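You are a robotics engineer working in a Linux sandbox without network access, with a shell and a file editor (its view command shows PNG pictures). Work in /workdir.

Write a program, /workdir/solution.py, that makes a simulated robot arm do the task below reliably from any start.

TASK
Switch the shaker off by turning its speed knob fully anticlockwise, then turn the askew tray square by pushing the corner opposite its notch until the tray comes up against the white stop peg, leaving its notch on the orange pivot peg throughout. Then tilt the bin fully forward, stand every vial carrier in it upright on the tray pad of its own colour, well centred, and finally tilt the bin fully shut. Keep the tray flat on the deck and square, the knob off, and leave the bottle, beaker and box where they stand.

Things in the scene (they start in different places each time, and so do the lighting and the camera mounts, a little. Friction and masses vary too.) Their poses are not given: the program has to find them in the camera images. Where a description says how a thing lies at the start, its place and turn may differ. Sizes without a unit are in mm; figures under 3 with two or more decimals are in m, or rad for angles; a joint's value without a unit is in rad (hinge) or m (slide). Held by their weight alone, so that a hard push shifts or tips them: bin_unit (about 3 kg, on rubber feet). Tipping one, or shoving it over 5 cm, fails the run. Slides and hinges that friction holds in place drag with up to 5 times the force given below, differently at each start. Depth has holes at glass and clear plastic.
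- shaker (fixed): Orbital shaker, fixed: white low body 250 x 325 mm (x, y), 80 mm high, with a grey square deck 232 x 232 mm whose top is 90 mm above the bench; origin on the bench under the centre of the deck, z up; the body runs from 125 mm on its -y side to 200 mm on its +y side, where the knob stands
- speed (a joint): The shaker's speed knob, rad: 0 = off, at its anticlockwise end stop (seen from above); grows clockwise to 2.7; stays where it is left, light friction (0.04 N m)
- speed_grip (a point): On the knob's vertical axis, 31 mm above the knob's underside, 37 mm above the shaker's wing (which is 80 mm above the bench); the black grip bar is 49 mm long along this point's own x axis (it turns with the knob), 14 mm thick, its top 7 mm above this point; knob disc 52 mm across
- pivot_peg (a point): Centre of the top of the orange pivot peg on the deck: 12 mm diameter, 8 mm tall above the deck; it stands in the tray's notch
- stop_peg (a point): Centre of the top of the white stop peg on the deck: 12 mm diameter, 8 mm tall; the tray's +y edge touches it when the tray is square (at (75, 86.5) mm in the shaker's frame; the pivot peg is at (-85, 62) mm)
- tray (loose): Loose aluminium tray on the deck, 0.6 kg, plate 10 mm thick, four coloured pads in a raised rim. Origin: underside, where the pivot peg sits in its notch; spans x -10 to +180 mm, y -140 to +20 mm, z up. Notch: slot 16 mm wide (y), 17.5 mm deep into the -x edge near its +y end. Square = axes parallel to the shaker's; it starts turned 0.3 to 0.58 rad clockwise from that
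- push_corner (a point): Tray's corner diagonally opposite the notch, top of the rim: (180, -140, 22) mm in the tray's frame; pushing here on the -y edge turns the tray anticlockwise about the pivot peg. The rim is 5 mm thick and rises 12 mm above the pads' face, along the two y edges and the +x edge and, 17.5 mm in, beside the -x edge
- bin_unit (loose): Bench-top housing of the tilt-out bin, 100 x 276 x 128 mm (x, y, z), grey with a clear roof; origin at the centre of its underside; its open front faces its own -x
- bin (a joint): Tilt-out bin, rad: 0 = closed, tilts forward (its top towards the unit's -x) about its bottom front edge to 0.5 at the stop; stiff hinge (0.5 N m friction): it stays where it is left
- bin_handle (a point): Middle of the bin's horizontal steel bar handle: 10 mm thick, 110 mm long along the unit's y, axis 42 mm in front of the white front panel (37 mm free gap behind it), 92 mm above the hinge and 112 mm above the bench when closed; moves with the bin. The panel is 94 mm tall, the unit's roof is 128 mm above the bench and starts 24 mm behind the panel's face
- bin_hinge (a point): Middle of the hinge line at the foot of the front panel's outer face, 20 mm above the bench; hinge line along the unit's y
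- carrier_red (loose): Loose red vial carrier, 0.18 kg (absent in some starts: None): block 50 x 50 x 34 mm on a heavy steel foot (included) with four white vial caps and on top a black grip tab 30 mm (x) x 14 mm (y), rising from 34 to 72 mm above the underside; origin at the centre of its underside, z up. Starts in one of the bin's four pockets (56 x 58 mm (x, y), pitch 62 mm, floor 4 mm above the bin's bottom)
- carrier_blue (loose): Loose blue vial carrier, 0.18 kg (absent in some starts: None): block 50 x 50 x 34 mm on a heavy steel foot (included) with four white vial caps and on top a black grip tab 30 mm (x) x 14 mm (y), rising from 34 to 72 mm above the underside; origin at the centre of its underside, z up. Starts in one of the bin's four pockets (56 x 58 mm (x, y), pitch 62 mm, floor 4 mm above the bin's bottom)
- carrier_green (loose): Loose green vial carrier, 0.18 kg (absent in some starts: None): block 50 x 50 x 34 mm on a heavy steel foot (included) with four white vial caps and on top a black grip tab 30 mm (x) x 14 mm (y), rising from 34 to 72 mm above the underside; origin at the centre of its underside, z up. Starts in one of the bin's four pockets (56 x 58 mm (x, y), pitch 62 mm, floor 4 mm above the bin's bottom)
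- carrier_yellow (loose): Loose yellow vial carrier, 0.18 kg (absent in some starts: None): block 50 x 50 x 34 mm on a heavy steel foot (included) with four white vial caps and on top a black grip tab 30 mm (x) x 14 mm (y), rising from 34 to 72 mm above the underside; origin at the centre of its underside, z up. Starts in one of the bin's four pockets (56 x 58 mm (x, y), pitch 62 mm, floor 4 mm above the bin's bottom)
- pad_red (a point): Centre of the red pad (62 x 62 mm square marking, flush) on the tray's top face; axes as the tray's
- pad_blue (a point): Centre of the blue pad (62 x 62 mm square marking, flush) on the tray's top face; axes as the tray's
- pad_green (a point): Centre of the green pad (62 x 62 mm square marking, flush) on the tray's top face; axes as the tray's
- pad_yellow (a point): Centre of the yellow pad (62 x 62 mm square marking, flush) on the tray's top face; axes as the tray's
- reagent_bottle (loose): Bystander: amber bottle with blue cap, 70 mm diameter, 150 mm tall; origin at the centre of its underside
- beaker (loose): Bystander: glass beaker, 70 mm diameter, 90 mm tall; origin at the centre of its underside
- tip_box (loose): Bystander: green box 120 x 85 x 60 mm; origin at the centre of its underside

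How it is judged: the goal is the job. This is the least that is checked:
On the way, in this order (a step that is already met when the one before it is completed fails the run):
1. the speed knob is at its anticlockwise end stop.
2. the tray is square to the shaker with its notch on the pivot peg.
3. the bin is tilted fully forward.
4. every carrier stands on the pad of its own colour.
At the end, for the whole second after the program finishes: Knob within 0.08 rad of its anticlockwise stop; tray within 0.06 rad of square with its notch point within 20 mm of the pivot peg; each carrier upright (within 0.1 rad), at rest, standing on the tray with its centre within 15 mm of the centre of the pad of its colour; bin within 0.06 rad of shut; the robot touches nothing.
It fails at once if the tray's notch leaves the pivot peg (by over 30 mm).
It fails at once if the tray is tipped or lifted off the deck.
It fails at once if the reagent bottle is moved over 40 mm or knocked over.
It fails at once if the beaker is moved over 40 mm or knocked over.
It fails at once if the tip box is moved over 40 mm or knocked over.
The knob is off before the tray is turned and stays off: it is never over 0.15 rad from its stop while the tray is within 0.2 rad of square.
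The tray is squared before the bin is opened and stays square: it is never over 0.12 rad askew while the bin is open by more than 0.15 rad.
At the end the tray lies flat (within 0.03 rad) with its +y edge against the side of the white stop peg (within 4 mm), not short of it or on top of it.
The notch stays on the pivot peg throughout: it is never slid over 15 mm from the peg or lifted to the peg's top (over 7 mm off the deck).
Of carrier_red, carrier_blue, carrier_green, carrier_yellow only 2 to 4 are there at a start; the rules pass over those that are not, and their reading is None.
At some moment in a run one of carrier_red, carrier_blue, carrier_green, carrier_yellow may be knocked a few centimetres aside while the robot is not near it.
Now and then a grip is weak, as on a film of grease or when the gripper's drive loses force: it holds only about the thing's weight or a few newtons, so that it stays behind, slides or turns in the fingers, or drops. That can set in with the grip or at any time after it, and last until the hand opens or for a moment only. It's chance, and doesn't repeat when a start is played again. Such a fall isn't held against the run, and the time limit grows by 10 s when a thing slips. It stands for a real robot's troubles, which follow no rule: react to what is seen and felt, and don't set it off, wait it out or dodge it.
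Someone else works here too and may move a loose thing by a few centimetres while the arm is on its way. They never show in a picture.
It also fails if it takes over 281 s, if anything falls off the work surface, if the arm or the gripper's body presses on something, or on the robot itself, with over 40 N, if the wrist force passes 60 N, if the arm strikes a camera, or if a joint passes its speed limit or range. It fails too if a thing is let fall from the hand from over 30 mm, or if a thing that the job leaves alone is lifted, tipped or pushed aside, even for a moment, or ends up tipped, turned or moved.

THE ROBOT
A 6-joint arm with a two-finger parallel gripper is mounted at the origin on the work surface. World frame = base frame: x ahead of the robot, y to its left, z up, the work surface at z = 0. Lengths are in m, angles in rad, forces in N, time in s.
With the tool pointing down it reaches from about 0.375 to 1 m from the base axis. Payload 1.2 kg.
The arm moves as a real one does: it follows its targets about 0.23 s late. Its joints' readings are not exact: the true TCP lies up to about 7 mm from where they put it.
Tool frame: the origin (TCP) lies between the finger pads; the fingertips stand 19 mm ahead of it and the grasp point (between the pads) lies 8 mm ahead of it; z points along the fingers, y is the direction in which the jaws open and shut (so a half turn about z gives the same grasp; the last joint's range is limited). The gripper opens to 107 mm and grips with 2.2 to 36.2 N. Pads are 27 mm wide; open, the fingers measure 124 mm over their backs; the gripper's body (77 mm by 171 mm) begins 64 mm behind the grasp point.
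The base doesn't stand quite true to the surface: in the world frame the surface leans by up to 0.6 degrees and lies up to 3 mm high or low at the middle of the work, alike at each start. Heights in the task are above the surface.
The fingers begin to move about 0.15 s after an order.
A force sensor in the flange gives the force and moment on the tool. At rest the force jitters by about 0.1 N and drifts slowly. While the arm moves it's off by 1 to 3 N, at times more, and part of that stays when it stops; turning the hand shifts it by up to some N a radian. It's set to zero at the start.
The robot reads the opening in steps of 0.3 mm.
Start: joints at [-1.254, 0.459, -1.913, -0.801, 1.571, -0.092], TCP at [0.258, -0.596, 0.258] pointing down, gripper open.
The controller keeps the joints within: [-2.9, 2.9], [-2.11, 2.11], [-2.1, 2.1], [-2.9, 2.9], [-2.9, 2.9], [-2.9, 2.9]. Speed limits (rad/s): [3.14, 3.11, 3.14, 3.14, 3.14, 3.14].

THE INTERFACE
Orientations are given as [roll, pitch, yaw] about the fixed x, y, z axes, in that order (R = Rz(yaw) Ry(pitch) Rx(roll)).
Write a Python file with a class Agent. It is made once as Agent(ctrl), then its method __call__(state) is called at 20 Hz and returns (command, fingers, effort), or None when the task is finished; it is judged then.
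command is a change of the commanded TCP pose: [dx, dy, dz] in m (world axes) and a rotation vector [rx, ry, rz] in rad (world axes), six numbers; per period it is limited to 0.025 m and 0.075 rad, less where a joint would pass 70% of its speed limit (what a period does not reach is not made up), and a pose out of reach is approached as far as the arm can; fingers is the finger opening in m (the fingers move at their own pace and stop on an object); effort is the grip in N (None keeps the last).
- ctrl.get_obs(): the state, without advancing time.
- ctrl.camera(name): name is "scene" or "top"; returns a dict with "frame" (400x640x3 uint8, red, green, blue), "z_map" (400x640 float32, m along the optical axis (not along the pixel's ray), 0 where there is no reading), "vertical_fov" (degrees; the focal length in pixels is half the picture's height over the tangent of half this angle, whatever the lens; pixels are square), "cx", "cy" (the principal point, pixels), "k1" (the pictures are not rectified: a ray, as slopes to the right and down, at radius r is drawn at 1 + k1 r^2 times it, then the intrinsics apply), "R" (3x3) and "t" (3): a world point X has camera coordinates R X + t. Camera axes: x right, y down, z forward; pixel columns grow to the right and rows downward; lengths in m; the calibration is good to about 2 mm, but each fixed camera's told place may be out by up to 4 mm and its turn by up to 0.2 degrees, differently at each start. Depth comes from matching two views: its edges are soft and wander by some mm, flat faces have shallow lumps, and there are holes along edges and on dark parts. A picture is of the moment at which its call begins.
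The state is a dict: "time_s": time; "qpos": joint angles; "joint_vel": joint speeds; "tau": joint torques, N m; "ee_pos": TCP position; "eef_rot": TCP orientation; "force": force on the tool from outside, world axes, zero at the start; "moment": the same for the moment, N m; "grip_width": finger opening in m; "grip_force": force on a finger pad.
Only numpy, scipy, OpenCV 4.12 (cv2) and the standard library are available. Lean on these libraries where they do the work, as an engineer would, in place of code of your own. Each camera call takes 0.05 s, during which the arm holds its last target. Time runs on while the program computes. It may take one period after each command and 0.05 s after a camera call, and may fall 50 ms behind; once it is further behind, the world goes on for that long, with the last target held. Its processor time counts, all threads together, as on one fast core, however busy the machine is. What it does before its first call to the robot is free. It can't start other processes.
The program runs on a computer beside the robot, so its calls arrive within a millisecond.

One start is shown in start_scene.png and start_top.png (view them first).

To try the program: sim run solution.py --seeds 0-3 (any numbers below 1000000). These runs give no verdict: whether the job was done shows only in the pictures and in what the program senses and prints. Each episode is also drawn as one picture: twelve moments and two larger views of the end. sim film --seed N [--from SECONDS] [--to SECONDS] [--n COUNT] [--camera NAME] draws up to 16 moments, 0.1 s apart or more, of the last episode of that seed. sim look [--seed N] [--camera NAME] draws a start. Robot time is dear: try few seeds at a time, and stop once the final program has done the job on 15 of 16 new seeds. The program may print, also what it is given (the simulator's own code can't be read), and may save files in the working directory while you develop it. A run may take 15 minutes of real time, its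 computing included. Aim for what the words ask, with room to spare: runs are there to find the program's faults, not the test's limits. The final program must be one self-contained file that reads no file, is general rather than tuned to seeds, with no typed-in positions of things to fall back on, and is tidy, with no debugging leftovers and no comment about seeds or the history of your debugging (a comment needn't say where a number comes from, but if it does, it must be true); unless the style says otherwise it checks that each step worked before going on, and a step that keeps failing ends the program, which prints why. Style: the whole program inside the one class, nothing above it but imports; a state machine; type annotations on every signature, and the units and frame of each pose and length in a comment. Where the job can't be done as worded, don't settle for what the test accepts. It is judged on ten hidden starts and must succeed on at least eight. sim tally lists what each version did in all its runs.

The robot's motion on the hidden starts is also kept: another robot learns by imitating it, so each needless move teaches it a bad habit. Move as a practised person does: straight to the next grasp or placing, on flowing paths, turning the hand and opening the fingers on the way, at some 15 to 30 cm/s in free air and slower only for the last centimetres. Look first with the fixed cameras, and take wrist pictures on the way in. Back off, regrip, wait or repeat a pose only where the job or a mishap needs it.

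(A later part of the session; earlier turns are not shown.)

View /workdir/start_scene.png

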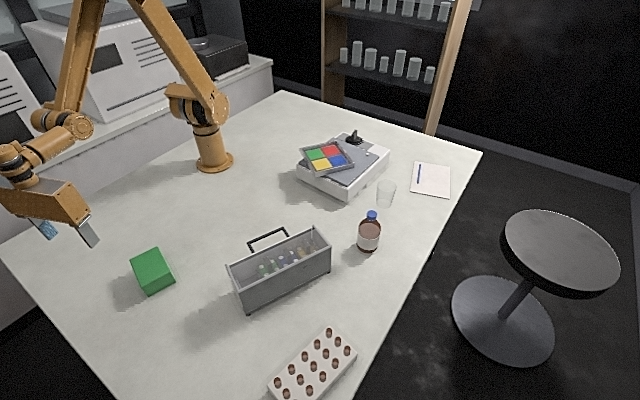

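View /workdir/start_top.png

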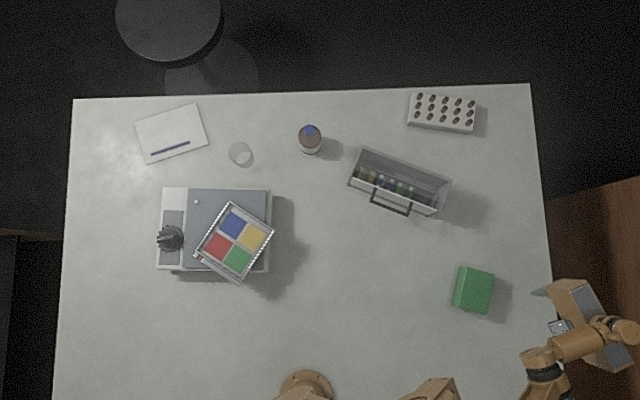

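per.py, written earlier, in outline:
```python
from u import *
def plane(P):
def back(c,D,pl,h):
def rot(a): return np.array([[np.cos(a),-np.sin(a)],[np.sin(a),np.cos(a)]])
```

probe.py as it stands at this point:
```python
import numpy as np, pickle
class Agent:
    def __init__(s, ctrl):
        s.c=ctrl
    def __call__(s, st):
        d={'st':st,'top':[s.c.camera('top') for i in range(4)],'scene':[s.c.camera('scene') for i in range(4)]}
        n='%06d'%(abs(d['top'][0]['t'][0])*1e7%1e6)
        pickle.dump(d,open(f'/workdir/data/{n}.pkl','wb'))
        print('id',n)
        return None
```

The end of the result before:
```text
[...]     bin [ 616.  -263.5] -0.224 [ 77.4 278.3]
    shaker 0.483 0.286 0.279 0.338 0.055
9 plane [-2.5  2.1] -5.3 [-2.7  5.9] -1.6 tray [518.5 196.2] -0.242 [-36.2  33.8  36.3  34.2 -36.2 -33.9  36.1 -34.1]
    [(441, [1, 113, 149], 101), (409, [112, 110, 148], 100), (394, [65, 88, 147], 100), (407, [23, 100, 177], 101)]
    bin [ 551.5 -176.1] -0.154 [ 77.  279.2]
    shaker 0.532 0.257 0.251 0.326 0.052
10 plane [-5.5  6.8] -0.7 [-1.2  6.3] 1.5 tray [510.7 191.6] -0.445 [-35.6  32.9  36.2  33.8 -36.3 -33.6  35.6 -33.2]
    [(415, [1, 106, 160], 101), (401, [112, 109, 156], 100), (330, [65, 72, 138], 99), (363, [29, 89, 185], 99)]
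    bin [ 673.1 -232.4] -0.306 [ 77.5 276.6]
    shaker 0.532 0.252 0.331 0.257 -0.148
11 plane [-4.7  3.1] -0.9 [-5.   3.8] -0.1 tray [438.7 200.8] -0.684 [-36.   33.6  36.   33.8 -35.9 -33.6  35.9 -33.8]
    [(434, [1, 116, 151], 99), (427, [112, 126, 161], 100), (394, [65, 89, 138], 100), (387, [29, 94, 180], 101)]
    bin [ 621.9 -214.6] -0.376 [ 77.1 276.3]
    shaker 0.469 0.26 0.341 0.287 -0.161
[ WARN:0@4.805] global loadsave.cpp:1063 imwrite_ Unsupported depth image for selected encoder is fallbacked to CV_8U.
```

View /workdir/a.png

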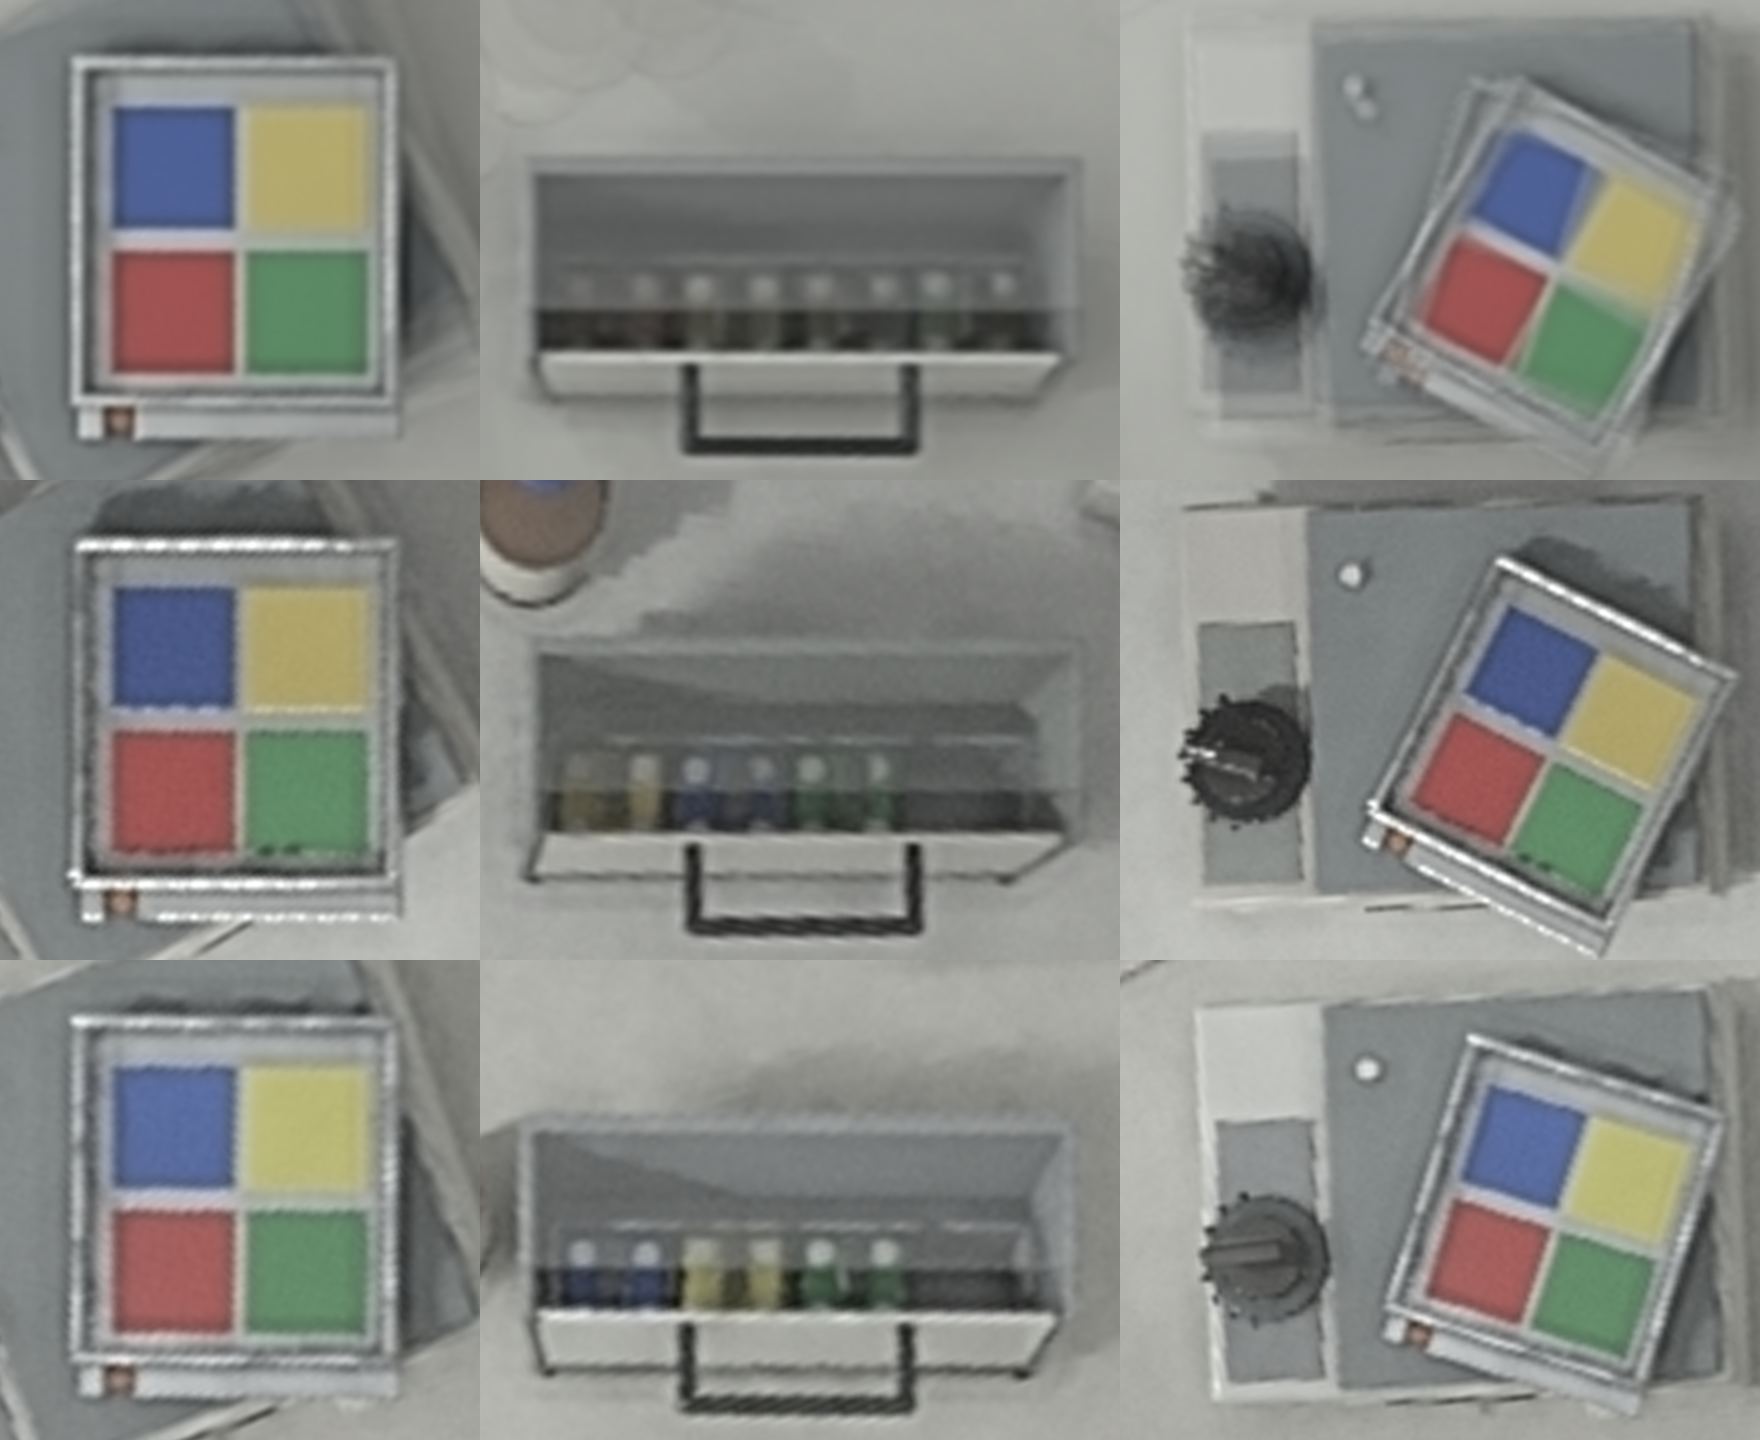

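```bash
cd /workdir; cat > per2.py <<'E'
from per import *
from scipy import ndimage as ni
K=[];B=[]
for s in range(12):
    d=load(s); c=avg(d['top']); P=cloud(c); pl=plane(P); H=P[...,2]-P[...,:2]@pl[:2]-pl[2]; D=rays(c)@c['R']
    hsv=cv2.cvtColor(c['frame'],cv2.COLOR_RGB2HSV).astype(int); cs=[]; G=c['frame'].mean(2).astype(np.float32)
    for hue in(0,112,63,26):
        m=(np.abs((hsv[...,0]-hue+90)%180-90)<13)&(hsv[...,1]>60)&(np.abs(H-.1)<.012)
        n,l,st,_=cv2.connectedComponentsWithStats(m.astype(np.uint8)); m=l==1+st[1:,4].argmax()
        cs.append(back(c,D[m],pl,.1).mean(0))
    cs=np.array(cs); ex=cs[1]-cs[0]+cs[3]-cs[2]; ey=cs[0]-cs[2]+cs[1]-cs[3]; a=np.arctan2(ex[1]-ey[0],ex[0]+ey[1])
    piv=cs.mean(0)-rot(a)@[.09,-.06]
    xs=np.arange(.12,.19,.001); ys=np.arange(.04,.15,.001)
    o=orthof(c,pl,piv,a,.098,xs,ys,G); r=ni.gaussian_filter(o,3)-ni.gaussian_filter(o,8)
    X,Y=np.meshgrid(xs,ys,indexing='ij'); r[np.abs(np.hypot(X,Y)-.162)>.006]=0
    i=r.argmax(); ys_=a+np.arctan2(Y.flat[i],X.flat[i])-np.arctan2(24.5,160); org=piv-rot(ys_)@[-.085,.062]
    L=(P[...,:2]-org)@rot(ys_); m=(np.abs(L[...,0])<.12)&(np.abs(L[...,1]-.16)<.045)&(H>.11)&(H<.14)
    w=H[m]-.11; mu=np.average(L[m],0,w); e,v=np.linalg.eigh(np.cov(L[m].T,aweights=w)); an=np.arctan2(v[1,1],v[0,1])%np.pi
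    print(s,'peg r %.1f resp %.0f askew %.3f yaw %.3f'%(np.hypot(X.flat[i],Y.flat[i])*1e3,r.max(),a-ys_,ys_),'knob',mu*1e3,'ang %.2f'%an,np.sqrt(12*e)*1e3,m.sum(),np.nanmax(H[m])*1e3)
    g=np.arange(.06,-.06,-.0004)
    K.append(np.hstack([orthof(c,pl,org+rot(ys_)@[-.03,.16],ys_,h,g,g,c['frame']) for h in(.124,)]))
    cv2.line(K[-1],*[tuple((150-((mu+k*v[:,1]*.0245)-[-.03,.16])[::-1]/.0004).astype(int)) for k in(1,-1)],(255,0,0))
    m=cv2.morphologyEx((d['top'][0]['z_map']==0).astype(np.uint8),cv2.MORPH_OPEN,np.ones((5,5)))
    n,l,st,_=cv2.connectedComponentsWithStats(m)
    for i in range(1,n):
        if st[i,4]>1000:
            p=back(c,D[l==i],pl,.128); mu=p.mean(0); w,v=np.linalg.eigh(np.cov(p.T)); e=v[:,0]*np.sign(v[0,0]); b=np.arctan2(e[1],e[0])
            B.append(orthof(c,pl,mu-e*.012,b,.058,np.arange(.05,-.05,-.0005),np.arange(.15,-.15,-.0005),c['frame']))
cv2.imwrite('a.png',np.vstack([np.hstack(K[:6]),np.hstack(K[6:])]+[np.hstack(B[i:i+3]) for i in range(0,12,3)])[:,:,::-1])
E
python3 per2.py
```

View /workdir/a.png

```text
0 peg r 163.1 resp 42 askew -0.375 yaw -0.147 knob [-35.8 154.4] ang 1.47 [ 9.8 41.6] 70 123.90770109558926
1 peg r 163.7 resp 54 askew -0.460 yaw 0.130 knob [-35.3 154.3] ang 1.42 [ 9.1 44.7] 77 124.69610407565301
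2 peg r 160.8 resp 43 askew -0.576 yaw -0.108 knob [-31.8 152.4] ang 1.87 [15.2 41.5] 107 123.90131282483198
3 peg r 163.5 resp 49 askew -0.529 yaw 0.022 knob [-34.5 152.5] ang 1.27 [ 9.9 41.1] 67 122.69998626952777
4 peg r 162.7 resp 43 askew -0.533 yaw -0.126 knob [-32.5 151.9] ang 1.17 [12.1 37.9] 75 124.39657938076134
5 peg r 161.5 resp 50 askew -0.572 yaw -0.060 knob [-33.  153.2] ang 2.28 [12.6 45.1] 92 124.7755864633474
6 peg r 162.2 resp 48 askew -0.489 yaw -0.035 knob [-33.  157.8] ang 1.12 [10.2 39.1] 73 124.11076386032937
7 peg r 162.9 resp 46 askew -0.347 yaw -0.084 knob [-35.  154.3] ang 1.08 [10.8 37.7] 73 124.03616602898038
8 peg r 162.6 resp 53 askew -0.472 yaw 0.084 knob [-33.8 156.2] ang 2.13 [11.4 41.8] 80 122.99582135331768
9 peg r 163.2 resp 42 askew -0.325 yaw 0.084 knob [-32.3 157.4] ang 2.11 [13.4 39.7] 91 126.37794656590049
10 peg r 163.3 resp 53 askew -0.339 yaw -0.106 knob [-35.7 157.7] ang 1.58 [ 9.7 39. ] 63 122.11874416529515
11 peg r 162.6 resp 43 askew -0.542 yaw -0.142 knob [-35.2 153.6] ang 0.93 [12.1 40. ] 80 123.94936563127145
```

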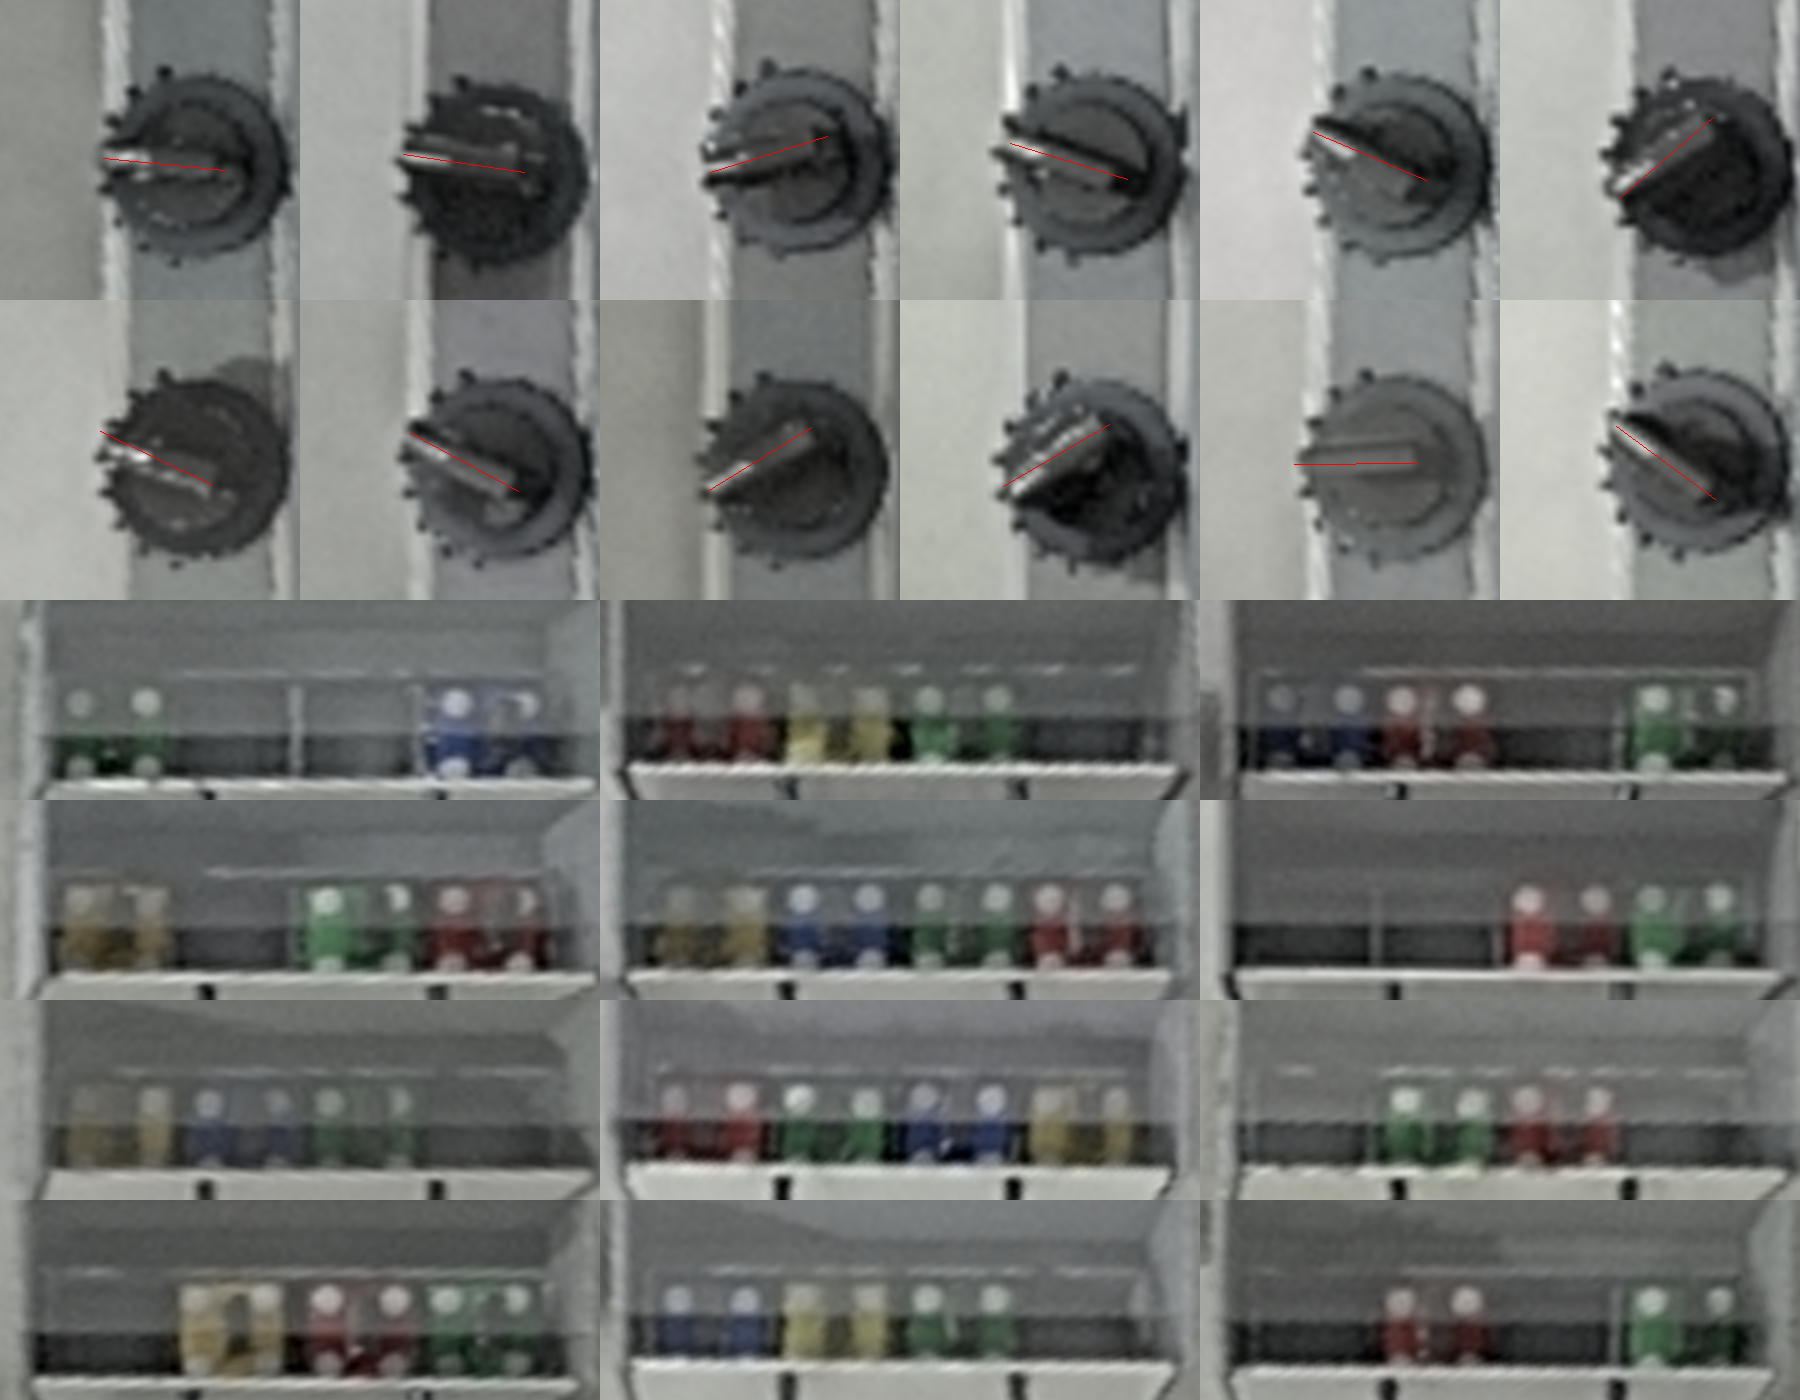

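```bash
cd /workdir; cat > solution.py <<'E'
from collections import deque
from typing import Any, Callable, Generator, Optional, Sequence

import cv2
import numpy as np
from scipy import ndimage
from scipy.interpolate import BSpline
from scipy.spatial.transform import Rotation


class Agent:
    Steps = Generator[None, None, Any]
    DT = 0.05
    TIP = 0.019
    FAST, NEAR, CREEP = 0.28, 0.08, 0.02
    ACCEL = 0.7
    TURN_ARM = 0.2
    SHOULDER, SIDE, UPPER, FORE, WRIST, HAND = 0.2636, 0.06, 0.5184, 0.3792, 0.1538, 0.1988
    HUES = {"red": 0, "blue": 112, "green": 65, "yellow": 26}
    PIVOT = np.array([-0.085, 0.062])
    KNOB = np.array([-0.035, 0.155])
    KNOB_OFF = 2.92
    PAD_GROUP = np.array([0.0895, -0.060])
    POCKETS = (-0.093, -0.031, 0.031, 0.093)

    def __init__(self, ctrl: Any) -> None:
        self.ctrl = ctrl
        self.state = "survey"
        self.steps = self._survey()
        self.obs = {}
        self.wrenches = deque(maxlen=4)
        self.bias = np.zeros(6)
        self.goal = self.sent = None
        self.speed = 0.0
        self.opening, self.effort = 0.107, 20.0
        self.rays = {}
        self.bench = None

    def __call__(self, state: dict) -> Optional[tuple]:
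        self.obs = state
        self.wrenches.append(np.r_[state["force"], state["moment"]])
        if self.goal is None:
            self.goal = np.zeros(6)
            self.goal = self.sent = self._measured()
        while True:
            try:
                next(self.steps)
                break
            except StopIteration as finished:
                self.state = finished.value
                print(round(state["time_s"], 2), self.state)
                if self.state is None:
                    return None
                self.steps = getattr(self, "_" + self.state)()
        (p0, r0), (p1, r1) = self._tcp(self.sent), self._tcp(self.goal)
        self.sent = self.goal.copy()
        return np.r_[p1 - p0, (r1 * r0.inv()).as_rotvec()], self.opening, self.effort

    # ---- geometry
    @staticmethod
    def _rot(a):
        return np.array([[np.cos(a), -np.sin(a)], [np.sin(a), np.cos(a)]])

    def _tcp(self, pose):
        r = Rotation.from_rotvec([pose[3], pose[4], 0]) * Rotation.from_euler("xz", [np.pi, pose[5]])
        return pose[:3] - r.apply([0, 0, self.TIP]), r

    def _pose(self, tcp, r, near):
        axis = r.apply([0, 0, 1.0])
        lean = np.array([axis[1], -axis[0], 0]) / np.sinc(np.arccos(np.clip(-axis[2], -1, 1)) / np.pi)
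        x = (Rotation.from_rotvec(-lean) * r).apply([1.0, 0, 0])
        yaw = near + (np.arctan2(x[1], x[0]) - near + np.pi) % (2 * np.pi) - np.pi
        return np.r_[tcp + self.TIP * axis, lean[:2], yaw]

    def _measured(self):
        return self._pose(self.obs["ee_pos"], Rotation.from_euler("xyz", self.obs["eef_rot"]), self.goal[5])

    def _world(self, frame, local):
        local = np.asarray(local, float)
        xy = local[..., :2] @ self._rot(frame[2]).T + frame[:2]
        return np.concatenate([xy, (local[..., 2] + xy @ self.bench[:2] + self.bench[2])[..., None]], -1)

    def _upright(self, frame, local, yaw=np.pi):
        return np.r_[self._world(frame, local), 0, 0, frame[2] + yaw]

    def _bin_point(self, tilt, local):
        local = np.asarray(local, float)
        xz = local[..., ::2] @ self._rot(tilt).T + [-0.05, 0.02]
        return self._world(self.unit, np.stack([xz[..., 0], local[..., 1], xz[..., 1]], -1))

    def _bin_pose(self, tilt, local, lean, yaw=np.pi):
        return np.r_[self._bin_point(tilt, local), self._rot(self.unit[2]) @ [0, -lean], self.unit[2] + yaw]

    # ---- motion
    def _load(self):
        return self.wrenches[-1] - self.bias

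    def _tare(self):
        self.bias = np.mean(self.wrenches, 0)

    def _wait(self, seconds):
        for _ in range(round(seconds / self.DT)):
            yield

    def _glide(self, legs, stop=None, halt=True):
        points = np.array([np.r_[self.goal, legs[0][1]]] + [np.r_[p, v] for p, v in legs])
        k = min(2, len(legs))
        knots = np.r_[[0] * k, np.linspace(0, 1, len(points) - k + 1), [1] * k]
        path = BSpline(knots, points, k)(np.linspace(0, 1, 40 * len(legs) + 1))
        ds = np.maximum(np.linalg.norm(np.diff(path[:, :3], axis=0), axis=1),
                        self.TURN_ARM * np.linalg.norm(np.diff(path[:, 3:6], axis=0), axis=1))
        s = np.r_[0, np.cumsum(ds + 1e-9)]
        limit = path[:, 6].copy()
        if halt:
            limit[-1] = min(limit[-1], self.CREEP)
        limit = np.sqrt(np.minimum.accumulate((limit ** 2 + 2 * self.ACCEL * s)[::-1])[::-1] - 2 * self.ACCEL * s)
        done = 0.0
        while done < s[-1]:
            if stop is not None and stop():
                self.goal, self.speed = self._measured(), 0.0
                return True
            self.speed = min(self.speed + self.ACCEL * self.DT, np.interp(done + self.speed * self.DT / 2, s, limit))
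            done += self.speed * self.DT
            self.goal = np.array([np.interp(done, s, column) for column in path[:, :6].T])
            yield
        if halt:
            self.speed = 0.0
        return False

    def _yield_step(self, axes, gain=0.0003):
        force = axes.T @ (axes @ self._load()[:3])
        self.goal = self.goal + np.r_[np.clip(gain * force, -0.02, 0.02) * self.DT, 0, 0, 0]

    def _grip(self, effort):
        yield from self._wait(0.25)
        self._tare()
        self.opening, self.effort = 0.0, effort
        jaw = self._tcp(self.goal)[1].apply([[0, 1.0, 0]])
        for _ in range(20):
            self._yield_step(jaw)
            yield

    # ---- vision
    def _look(self, name="top", count=1):
        shots = [self.ctrl.camera(name) for _ in range(count)]
        view = dict(shots[0])
        view["focal"] = 200 / np.tan(np.radians(view["vertical_fov"]) / 2)
        if name not in self.rays:
            u, v = np.meshgrid(np.arange(640.0), np.arange(400.0))
            drawn = slope = np.dstack([u - view["cx"], v - view["cy"]]) / view["focal"]
            for _ in range(3):
                slope = drawn / (1 + view["k1"] * (slope ** 2).sum(-1, keepdims=True))
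            self.rays[name] = (np.dstack([slope, np.ones_like(u)]) @ view["R"]).astype(np.float32)
        view["rays"], view["eye"] = self.rays[name], -view["R"].T @ view["t"]
        view["frame"] = (sum(s["frame"].astype(np.uint16) for s in shots) // count).astype(np.uint8)
        depth = sum(s["z_map"] for s in shots) / np.maximum(sum((s["z_map"] > 0).astype(np.float32) for s in shots), 1)
        depth[depth == 0] = np.nan
        view["cloud"] = view["rays"] * depth[..., None] + view["eye"].astype(np.float32)
        if self.bench is None:
            p = view["cloud"][::4, ::4].reshape(-1, 3)
            p = p[(np.abs(p[:, 2]) < 0.025) & (p[:, 0] > 0.2)]
            a, keep = np.c_[p[:, :2], np.ones(len(p))], np.ones(len(p), bool)
            for band in (0.008, 0.004, 0.004):
                self.bench = np.linalg.lstsq(a[keep], p[keep, 2], rcond=None)[0]
                keep = np.abs(a @ self.bench - p[:, 2]) < band
        view["height"] = view["cloud"] @ np.r_[-self.bench[:2], 1].astype(np.float32) - np.float32(self.bench[2])
        view["grey"] = cv2.cvtColor(view["frame"], cv2.COLOR_RGB2GRAY).astype(np.float32)
        return view

    def _on_plane(self, view, mask, height):
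        normal, rays = np.r_[-self.bench[:2], 1], view["rays"][mask]
        return (view["eye"] + rays * ((self.bench[2] + height - view["eye"] @ normal) / (rays @ normal))[:, None])[:, :2]

    def _sample(self, view, key, points):
        q = points @ view["R"].T + view["t"]
        slope = q[..., :2] / q[..., 2:]
        uv = slope * (1 + view["k1"] * (slope ** 2).sum(-1, keepdims=True)) * view["focal"] + [view["cx"], view["cy"]]
        return cv2.remap(view[key], uv.astype(np.float32), None, cv2.INTER_LINEAR)

    @staticmethod
    def _grid(xs, ys, z):
        x, y = np.meshgrid(xs, ys, indexing="ij")
        return np.dstack([x, y, np.full_like(x, z)])

    def _coloured(self, rgb, colour, saturation=60):
        hsv = cv2.cvtColor(rgb, cv2.COLOR_RGB2HSV).astype(np.int16)
        return (np.abs((hsv[..., 0] - self.HUES[colour] + 90) % 180 - 90) < 14) & (hsv[..., 1] > saturation)

    def _find_tray(self, view):
        pads = {}
        for colour in self.HUES:
            mask = self._coloured(view["frame"], colour) & (np.abs(view["height"] - 0.1) < 0.012)
            _, labels, stats, _ = cv2.connectedComponentsWithStats(mask.astype(np.uint8))
            pads[colour] = self._on_plane(view, labels == 1 + stats[1:, 4].argmax(), 0.1).mean(0)
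        ex = pads["blue"] - pads["red"] + pads["yellow"] - pads["green"]
        ey = pads["red"] - pads["green"] + pads["blue"] - pads["yellow"]
        yaw = np.arctan2(ex[1] - ey[0], ex[0] + ey[1])
        self.tray = np.r_[np.mean(list(pads.values()), 0) - self._rot(yaw) @ self.PAD_GROUP, yaw]
        self.pads = {c: (p - self.tray[:2]) @ self._rot(yaw) for c, p in pads.items()}

    def _find_shaker(self, view):
        grid = self._grid(np.arange(0.12, 0.19, 0.0005), np.arange(0.03, 0.15, 0.0005), 0.098)
        patch = self._sample(view, "grey", self._world(self.tray, grid))
        spot = cv2.GaussianBlur(patch, None, 6) - cv2.GaussianBlur(patch, None, 16)
        spot[np.abs(np.hypot(grid[..., 0], grid[..., 1]) - 0.162) > 0.006] = 0
        peg = grid.reshape(-1, 3)[spot.argmax()]
        yaw = self.tray[2] + np.arctan2(peg[1], peg[0]) - np.arctan2(0.0245, 0.160)
        self.shaker = np.r_[self.tray[:2] - self._rot(yaw) @ self.PIVOT, yaw]

    def _knob_angle(self, view):
        centre = self._world(self.shaker, [*self.KNOB, 0])
        mask = (view["height"] > 0.11) & (view["height"] < 0.14)
        xy = (view["cloud"][mask][:, :2] - centre[:2]) @ self._rot(self.shaker[2])
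        near = np.hypot(*xy.T) < 0.035
        axis = np.linalg.eigh(np.cov(xy[near].T, aweights=view["height"][mask][near] - 0.11))[1][:, 1]
        return (self.KNOB_OFF - np.arctan2(axis[1], axis[0]) + 0.22) % np.pi - 0.22

    def _find_unit(self, view):
        holes = cv2.morphologyEx(np.isnan(view["height"]).astype(np.uint8), cv2.MORPH_OPEN, np.ones((5, 5)))
        _, labels, stats, _ = cv2.connectedComponentsWithStats(holes)
        for i in np.flatnonzero(stats[1:, 4] > 1000) + 1:
            xy = self._on_plane(view, labels == i, 0.128)
            spread, axes = np.linalg.eigh(np.cov(xy.T))
            if np.abs(np.sqrt(12 * spread) - [0.076, 0.276]).max() < 0.02:
                ex = axes[:, 0] * np.sign(axes[:, 0] @ xy.mean(0))
                self.unit = np.r_[xy.mean(0) - 0.012 * ex, np.arctan2(ex[1], ex[0])]

    def _read_pockets(self, view, tilt):
        found = {}
        for y in self.POCKETS:
            grid = self._grid(np.arange(0.012, 0.056, 0.002), y + np.arange(-0.022, 0.023, 0.002), 0.038)
            rgb = self._sample(view, "frame", self._bin_point(tilt, grid))
            share = {c: self._coloured(rgb, c, 50).mean() for c in self.HUES}
            colour = max(share, key=share.get)
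            print(y, {c: round(float(v), 2) for c, v in share.items()})
            if share[colour] > 0.1:
                found[colour] = y
        return found

    # ---- states
    def _survey(self):
        view = self._look(count=3)
        self._find_tray(view)
        self._find_shaker(view)
        self._find_unit(view)
        self.knob = self._knob_angle(view)
        self.pockets = self._read_pockets(view, 0.0)
        print(self.tray, self.shaker, self.unit, self.knob, self.pockets)
        yield
        return "fold_wrist"

    def _fold_wrist(self):
        q = self.obs["qpos"]
        end = self._upright(self.shaker, [*self.KNOB, 0.16], self.KNOB_OFF - self.knob)
        if end[5] < 2.0:
            end[5] += np.pi
        ends = []
        for pose, side in ((self.goal, 1), (end, -1)):
            reach = np.sqrt(pose[0] ** 2 + pose[1] ** 2 - self.SIDE ** 2)
            q1 = np.arctan2(pose[1], pose[0]) - np.arctan2(self.SIDE, reach)
            ends.append([reach, pose[2] + self.TIP + self.HAND, q1, np.pi - side * np.pi / 2, side * np.pi / 2,
                         q1 - pose[5] + (1 - side) * np.pi / 2])
        print(ends)
        legs, yaw = [], self.goal[5]
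        for reach, z, q1, pitch, q5, q6 in np.linspace(*ends, 60)[1:]:
            r = (Rotation.from_euler("ZYZ", [q1, pitch, q5]) * Rotation.from_rotvec([0, -q6, 0])
                 * Rotation.from_matrix([[0, -1, 0], [0, 0, -1], [1, 0, 0]]))
            pose = self._pose(np.r_[self._rot(q1) @ [reach, self.SIDE], z] + r.apply([0, 0, self.HAND]), r, yaw)
            legs.append((pose, self.FAST))
            yaw = pose[5]
        self.opening = 0.045
        yield from self._glide(legs)
        yield from self._wait(0.7)
        print("drift", (self._measured() - self.goal).round(4), self.obs["qpos"], self.goal, end)
        self.sent = self._measured()
        if self.obs["qpos"][4] > 0:
            return None
        return "turn_knob"

    def _turn_knob(self):
        grasp = self.goal.copy()
        grasp[:3] = self._world(self.shaker, [*self.KNOB, 0.107])
        self._look("scene", 2)
        self._tare()
        yield from self._glide([(grasp, self.NEAR)], lambda: self._load()[2] > 8)
        yield from self._grip(25)
        start = self.goal[5]
        while self.goal[5] - start < self.knob + 0.4 and self._load()[5] > -0.5:
            self._yield_step(np.eye(3)[:2])
            self.goal[5] += self.DT * (0.9 if self.goal[5] - start < self.knob - 0.15 else 0.25)
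            yield
        print("knob", self._measured()[5] - start, self.knob, self._measured() - grasp)
        self.goal = self._measured()
        yield from self._wait(0.3)
        self.opening = 0.035
        yield from self._wait(0.35)
        return "square_tray"

    def _square_tray(self):
        def pusher(yaw, gap, height):
            return self._upright(np.r_[self.tray[:2], yaw], [0.158, -0.1485 - gap, height])
        up = np.array([0, 0, 1.0, 0, 0, 0])
        yield from self._glide([(self.goal + 0.03 * up, self.FAST)], halt=False)
        self.opening = 0.0
        yield from self._glide([(self.goal + 0.03 * up, self.FAST), (pusher(self.tray[2], 0.025, 0.17), self.FAST),
                                (pusher(self.tray[2], 0.02, 0.125), self.FAST), (pusher(self.tray[2], 0.018, 0.099), self.NEAR),
                                (pusher(self.tray[2], 0.01, 0.099), self.NEAR)], halt=False)
        self._tare()
        arc = [(pusher(a, 0, 0.099), 0.07) for a in np.linspace(self.tray[2], self.shaker[2] - 0.06, 8)]
        hit = yield from self._glide(arc + [(pusher(self.shaker[2] - 0.04, 0, 0.099), self.CREEP), (pusher(self.shaker[2], 0, 0.099), self.CREEP),
                                            (pusher(self.shaker[2], -0.02, 0.099), self.CREEP)],
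                                     lambda: self._load()[:2] @ self._rot(self.goal[5])[:, 1] > 10)
        print("push", hit, (self._measured() - pusher(self.shaker[2], 0, 0.099)).round(4))
        yield from self._glide([(pusher(self.shaker[2], 0.015, 0.102), self.NEAR), (pusher(self.shaker[2], 0.02, 0.15), self.FAST)], halt=False)
        return "open_bin"

    def _open_bin(self):
        def hook(tilt, x, z):
            return self._bin_pose(tilt, [x, 0, z], tilt, np.pi / 2)
        yield from self._glide([(self.goal + [0, 0, 0.03, 0, 0, 0], self.FAST), (hook(0, -0.0185, 0.17), self.FAST), (hook(0, -0.0185, 0.13), self.FAST),
                                (hook(0, -0.0185, 0.11), self.NEAR)], halt=False)
        self._tare()
        hit = yield from self._glide([(hook(0, -0.0185, 0.074), self.NEAR)], lambda: self._load()[2] > 8)
        if hit:
            return None
        view = self._look("top", 2)
        self._look("scene", 2)
        self._find_tray(view)
        print("tray", self.tray, self.tray[2] - self.shaker[2])
        self._tare()
        hit = yield from self._glide([(hook(0, -0.0285, 0.074), 0.03)] + [(hook(a, -0.0285, 0.074), 0.04 if a < 0.36 else self.CREEP) for a in np.arange(0.05, 0.66, 0.05)],
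                                     lambda: np.linalg.norm(self._load()[:3]) > 16)
        print("open", hit, np.hypot(*self._measured()[3:5]))
        yield from self._glide([(hook(0.5, -0.0185, 0.08), self.NEAR), (hook(0.5, -0.0185, 0.12), self.FAST)], halt=False)
        self.via = [(hook(0.5, -0.0185, 0.14), self.FAST)]
        return "pick"

    def _pick(self):
        if not self.pockets:
            return "shut_bin"
        self.colour, y = self.pockets.popitem()
        def line(z):
            return self._bin_pose(0.5, [0.033, y, z], 0.5)
        self.opening = 0.036
        yield from self._glide(self.via + [(line(0.16), self.FAST), (line(0.12), self.FAST), (line(0.10), self.NEAR)], halt=False)
        self._tare()
        hit = yield from self._glide([(line(0.052), self.NEAR)], lambda: np.linalg.norm(self._load()[:3]) > 8)
        self._look("top", 2)
        self._look("scene", 2)
        yield from self._grip(30)
        print("grip", self.colour, hit, self.obs["grip_width"], (self.goal - line(0.052)).round(4))
        out = line(0.152) - line(0.052)
        yield from self._glide([(self.goal + 0.4 * out, 0.12), (self.goal + out, 0.2)], halt=False)
        self.via = [(self.goal + 0.4 * out, self.FAST)]
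        return "place"

    def _place(self):
        def over(z):
            return self._upright(self.tray, [*self.pads[self.colour], 0.148 + z])
        yield from self._glide(self.via + [((self.goal + over(0)) / 2 * [1, 1, 0, 0.5, 0.5, 1] + [0, 0, 0.26, 0, 0, 0], self.FAST), (over(0.11), self.FAST), (over(0.07), self.FAST), (over(0.03), 0.15), (over(0.012), 0.04)], halt=False)
        self._tare()
        hit = yield from self._glide([(over(-0.015), self.CREEP)], lambda: self._load()[2] > 4)
        print("place", hit, self.obs["grip_width"], (self.goal - over(0)).round(4))
        self.opening = 0.036
        self._look("top", 2)
        self._look("scene", 2)
        yield from self._wait(0.3)
        yield from self._glide([(over(0.04), self.FAST)], halt=False)
        self.via = [(over(0.08), self.FAST)]
        return "pick"

    def _shut_bin(self):
        def push(tilt, x, z):
            return self._bin_pose(tilt, [x, 0, z], 0) * [1, 1, 1, 0, 0, 1] + np.r_[self._rot(self.unit[2]) @ [-0.0185, 0], -0.015, 0, 0, 0]
        back = np.r_[self._rot(self.unit[2]) @ [-0.018, 0], 0, 0, 0, 0]
        up = np.array([0, 0, 1.0, 0, 0, 0])
        first = push(0.5, -0.042, 0.092)
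        self.opening = 0.0
        yield from self._glide(self.via + [(first + back + 0.13 * up, self.FAST), (first + back + 0.04 * up, self.FAST), (first + back, self.NEAR), (first + back * 0.6, 0.04)], halt=False)
        self._tare()
        self._look("top", 2)
        hit = yield from self._glide([(push(a, -0.042, 0.092), 0.04 if a > 0.14 else self.CREEP) for a in np.arange(0.5, -0.16, -0.05)],
                                     lambda: np.linalg.norm(self._load()[:3]) > 16)
        print("shut", hit, (self.goal - push(0, -0.042, 0.092)).round(4))
        yield from self._glide([(self.goal + back, self.NEAR), (self.goal + 2 * back + 0.08 * up, self.FAST)])
        yield from self._wait(0.4)
        self._look("top", 2)
        self._look("scene", 2)
        return None
E
cat > dev.py <<'E'
import sys, pickle, time, numpy as np
sys.path.insert(0,'/workdir')
import solution
class C:
    def __init__(s,c,a): s.c=c; s.a=a; s.pics=[]
    def camera(s,n):
        d=s.c.camera(n); s.pics.append((s.a.obs['time_s'],s.a.state,n,d)); return d
    def get_obs(s): return s.c.get_obs()
class Agent(solution.Agent):
    def __init__(s,ctrl):
        super().__init__(C(ctrl,s)); s.log=[]
    def __call__(s,st):
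        try: r=super().__call__(st)
        except Exception:
            import traceback; print(traceback.format_exc()); r=None
        s.log.append((st,s.state,s.goal.copy(),s.bias.copy(),s.opening))
        if r is None:
            n='%06d'%(abs(s.ctrl.pics[0][3]['t'][0])*1e7%1e6)
            pickle.dump((s.log,s.ctrl.pics,{k:v for k,v in vars(s).items() if k in('tray','shaker','unit','bench','pads','knob')}),open(f'/workdir/data/{n}.pkl','wb')); print('id',n)
        return r
E
cat > go.sh <<'E'
sim run dev.py --seeds $1 > o.txt; cat o.txt
python3 - <<'P'
import re,os
for b in open('o.txt').read().split('\nseed '):
    m=re.search(r'^(?:seed )?(\d+):.*?id (\d+)',b,re.S)
    if m: os.rename(f'data/{m[2]}.pkl',f'data/r{m[1]}.pkl')
P
E
cat > lg.py <<'E'
import sys,pickle,numpy as np,solution
np.set_printoptions(precision=1,suppress=True,linewidth=220,sign=' ')
log,pics,v=pickle.load(open(f'data/r{sys.argv[1]}.pkl','rb')); a=solution.Agent(None)
for st,s,g,b,w in log[::int(sys.argv[4]) if len(sys.argv)>4 else 1]:
    if float(sys.argv[2])<=st['time_s']<=float(sys.argv[3]):
        a.obs=st;a.goal=g;m=a._measured()
        print('%.2f'%st['time_s'],s[:6] if s else s,m[:3]*1e3,'lean %.3f yaw %.3f'%(np.hypot(*m[3:5]),m[5]),'err',(g-m)[:3]*1e3,'%.3f'%(g-m)[5],'F',st['force']-b[:3],'M %.2f %.2f %.2f'%tuple(st['moment']-b[3:]),'w %.1f %.0f'%(st['grip_width']*1e3,st['grip_force']))
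E
bash go.sh 0
```

```text
seed 0: ran (53.03 s, 0.23 s of it while the program computed)
  peaks (forces smoothed over 0.04 s; joint_speed as a share of its limit): {'wrist_N': 23.14, 'joint_speed': 0.38}; upsets: ['carrier_blue knocked at 49.5 s']
  printed:
    -0.093 {'red': 0.0, 'blue': 0.34, 'green': 0.0, 'yellow': 0.0}
    -0.031 {'red': 0.0, 'blue': 0.0, 'green': 0.0, 'yellow': 0.0}
    0.031 {'red': 0.0, 'blue': 0.0, 'green': 0.0, 'yellow': 0.0}
    0.093 {'red': 0.0, 'blue': 0.0, 'green': 0.22, 'yellow': 0.0}
    [ 0.4437429   0.29065953 -0.52130474] [ 0.51889577  0.21703178 -0.14495383] [ 0.56144396 -0.22271046  0.16129065] 1.4422281156804246 {'blue': -0.093, 'green': 0.093}
    0.27 fold_wrist
    [[np.float64(0.6470953841655251), np.float64(0.45583122070089255), np.float64(-1.2544902231821862), 1.5707963267948966, 1.5707963267948966, np.float64(-0.09253455562352664)], [np.float64(0.6277483042846638), np.float64(0.3762977928145077), np.float64(0.5424675771007527), 4.71238898038469, -1.5707963267948966, np.float64(-0.7903504792112295)]]
    drift [-0.0052 -0.0047  0.0002 -0.0151 -0.023  -0.0208] [ 0.54913111  0.99011275 -1.04475187  2.66572706 -1.54593401 -0.76304961] [ 5.06652073e-01  3.75461863e-01  1.58497793e-01 -5.44342696e-17
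     -2.89980937e-16  4.47441071e+00] [0.50665207 0.37546186 0.15849779 0.         0.         4.47441071]
    7.87 turn_knob
    knob 1.6804189951890187 1.4422281156804246 [ 2.83660694e-03  2.92359982e-03  2.75682715e-04  1.97975758e-03
     -9.77341108e-03  1.68041900e+00]
    13.87 square_tray
    push True [-0.0014 -0.0006 -0.0001 -0.0082  0.0025 -0.0101]
    19.47 open_bin
    tray [ 0.44278832  0.2914242  -0.16009025] -0.015136426131793779
    open False 0.639298715897901
    27.17 pick
    grip green False 0.01386 [-0.      0.0001  0.      0.      0.      0.    ]
    31.52 place
    place True 0.01386 [-0.0003  0.0001 -0.0028  0.0001  0.0012  0.0003]
    35.27 pick
    grip blue False 0.01386 [-0.      0.0001  0.      0.      0.      0.    ]
    40.42 place
    place True 0.01386 [-0.0003  0.0001 -0.0022  0.0001  0.0006  0.0004]
    44.92 pick
    44.92 shut_bin
    shut False [0.014  0.0023 0.0052 0.     0.     0.    ]
    51.37 None
    id 654730
seed 0 drawn, picture: /workdir/pics/film_16_0.png
1 run
```

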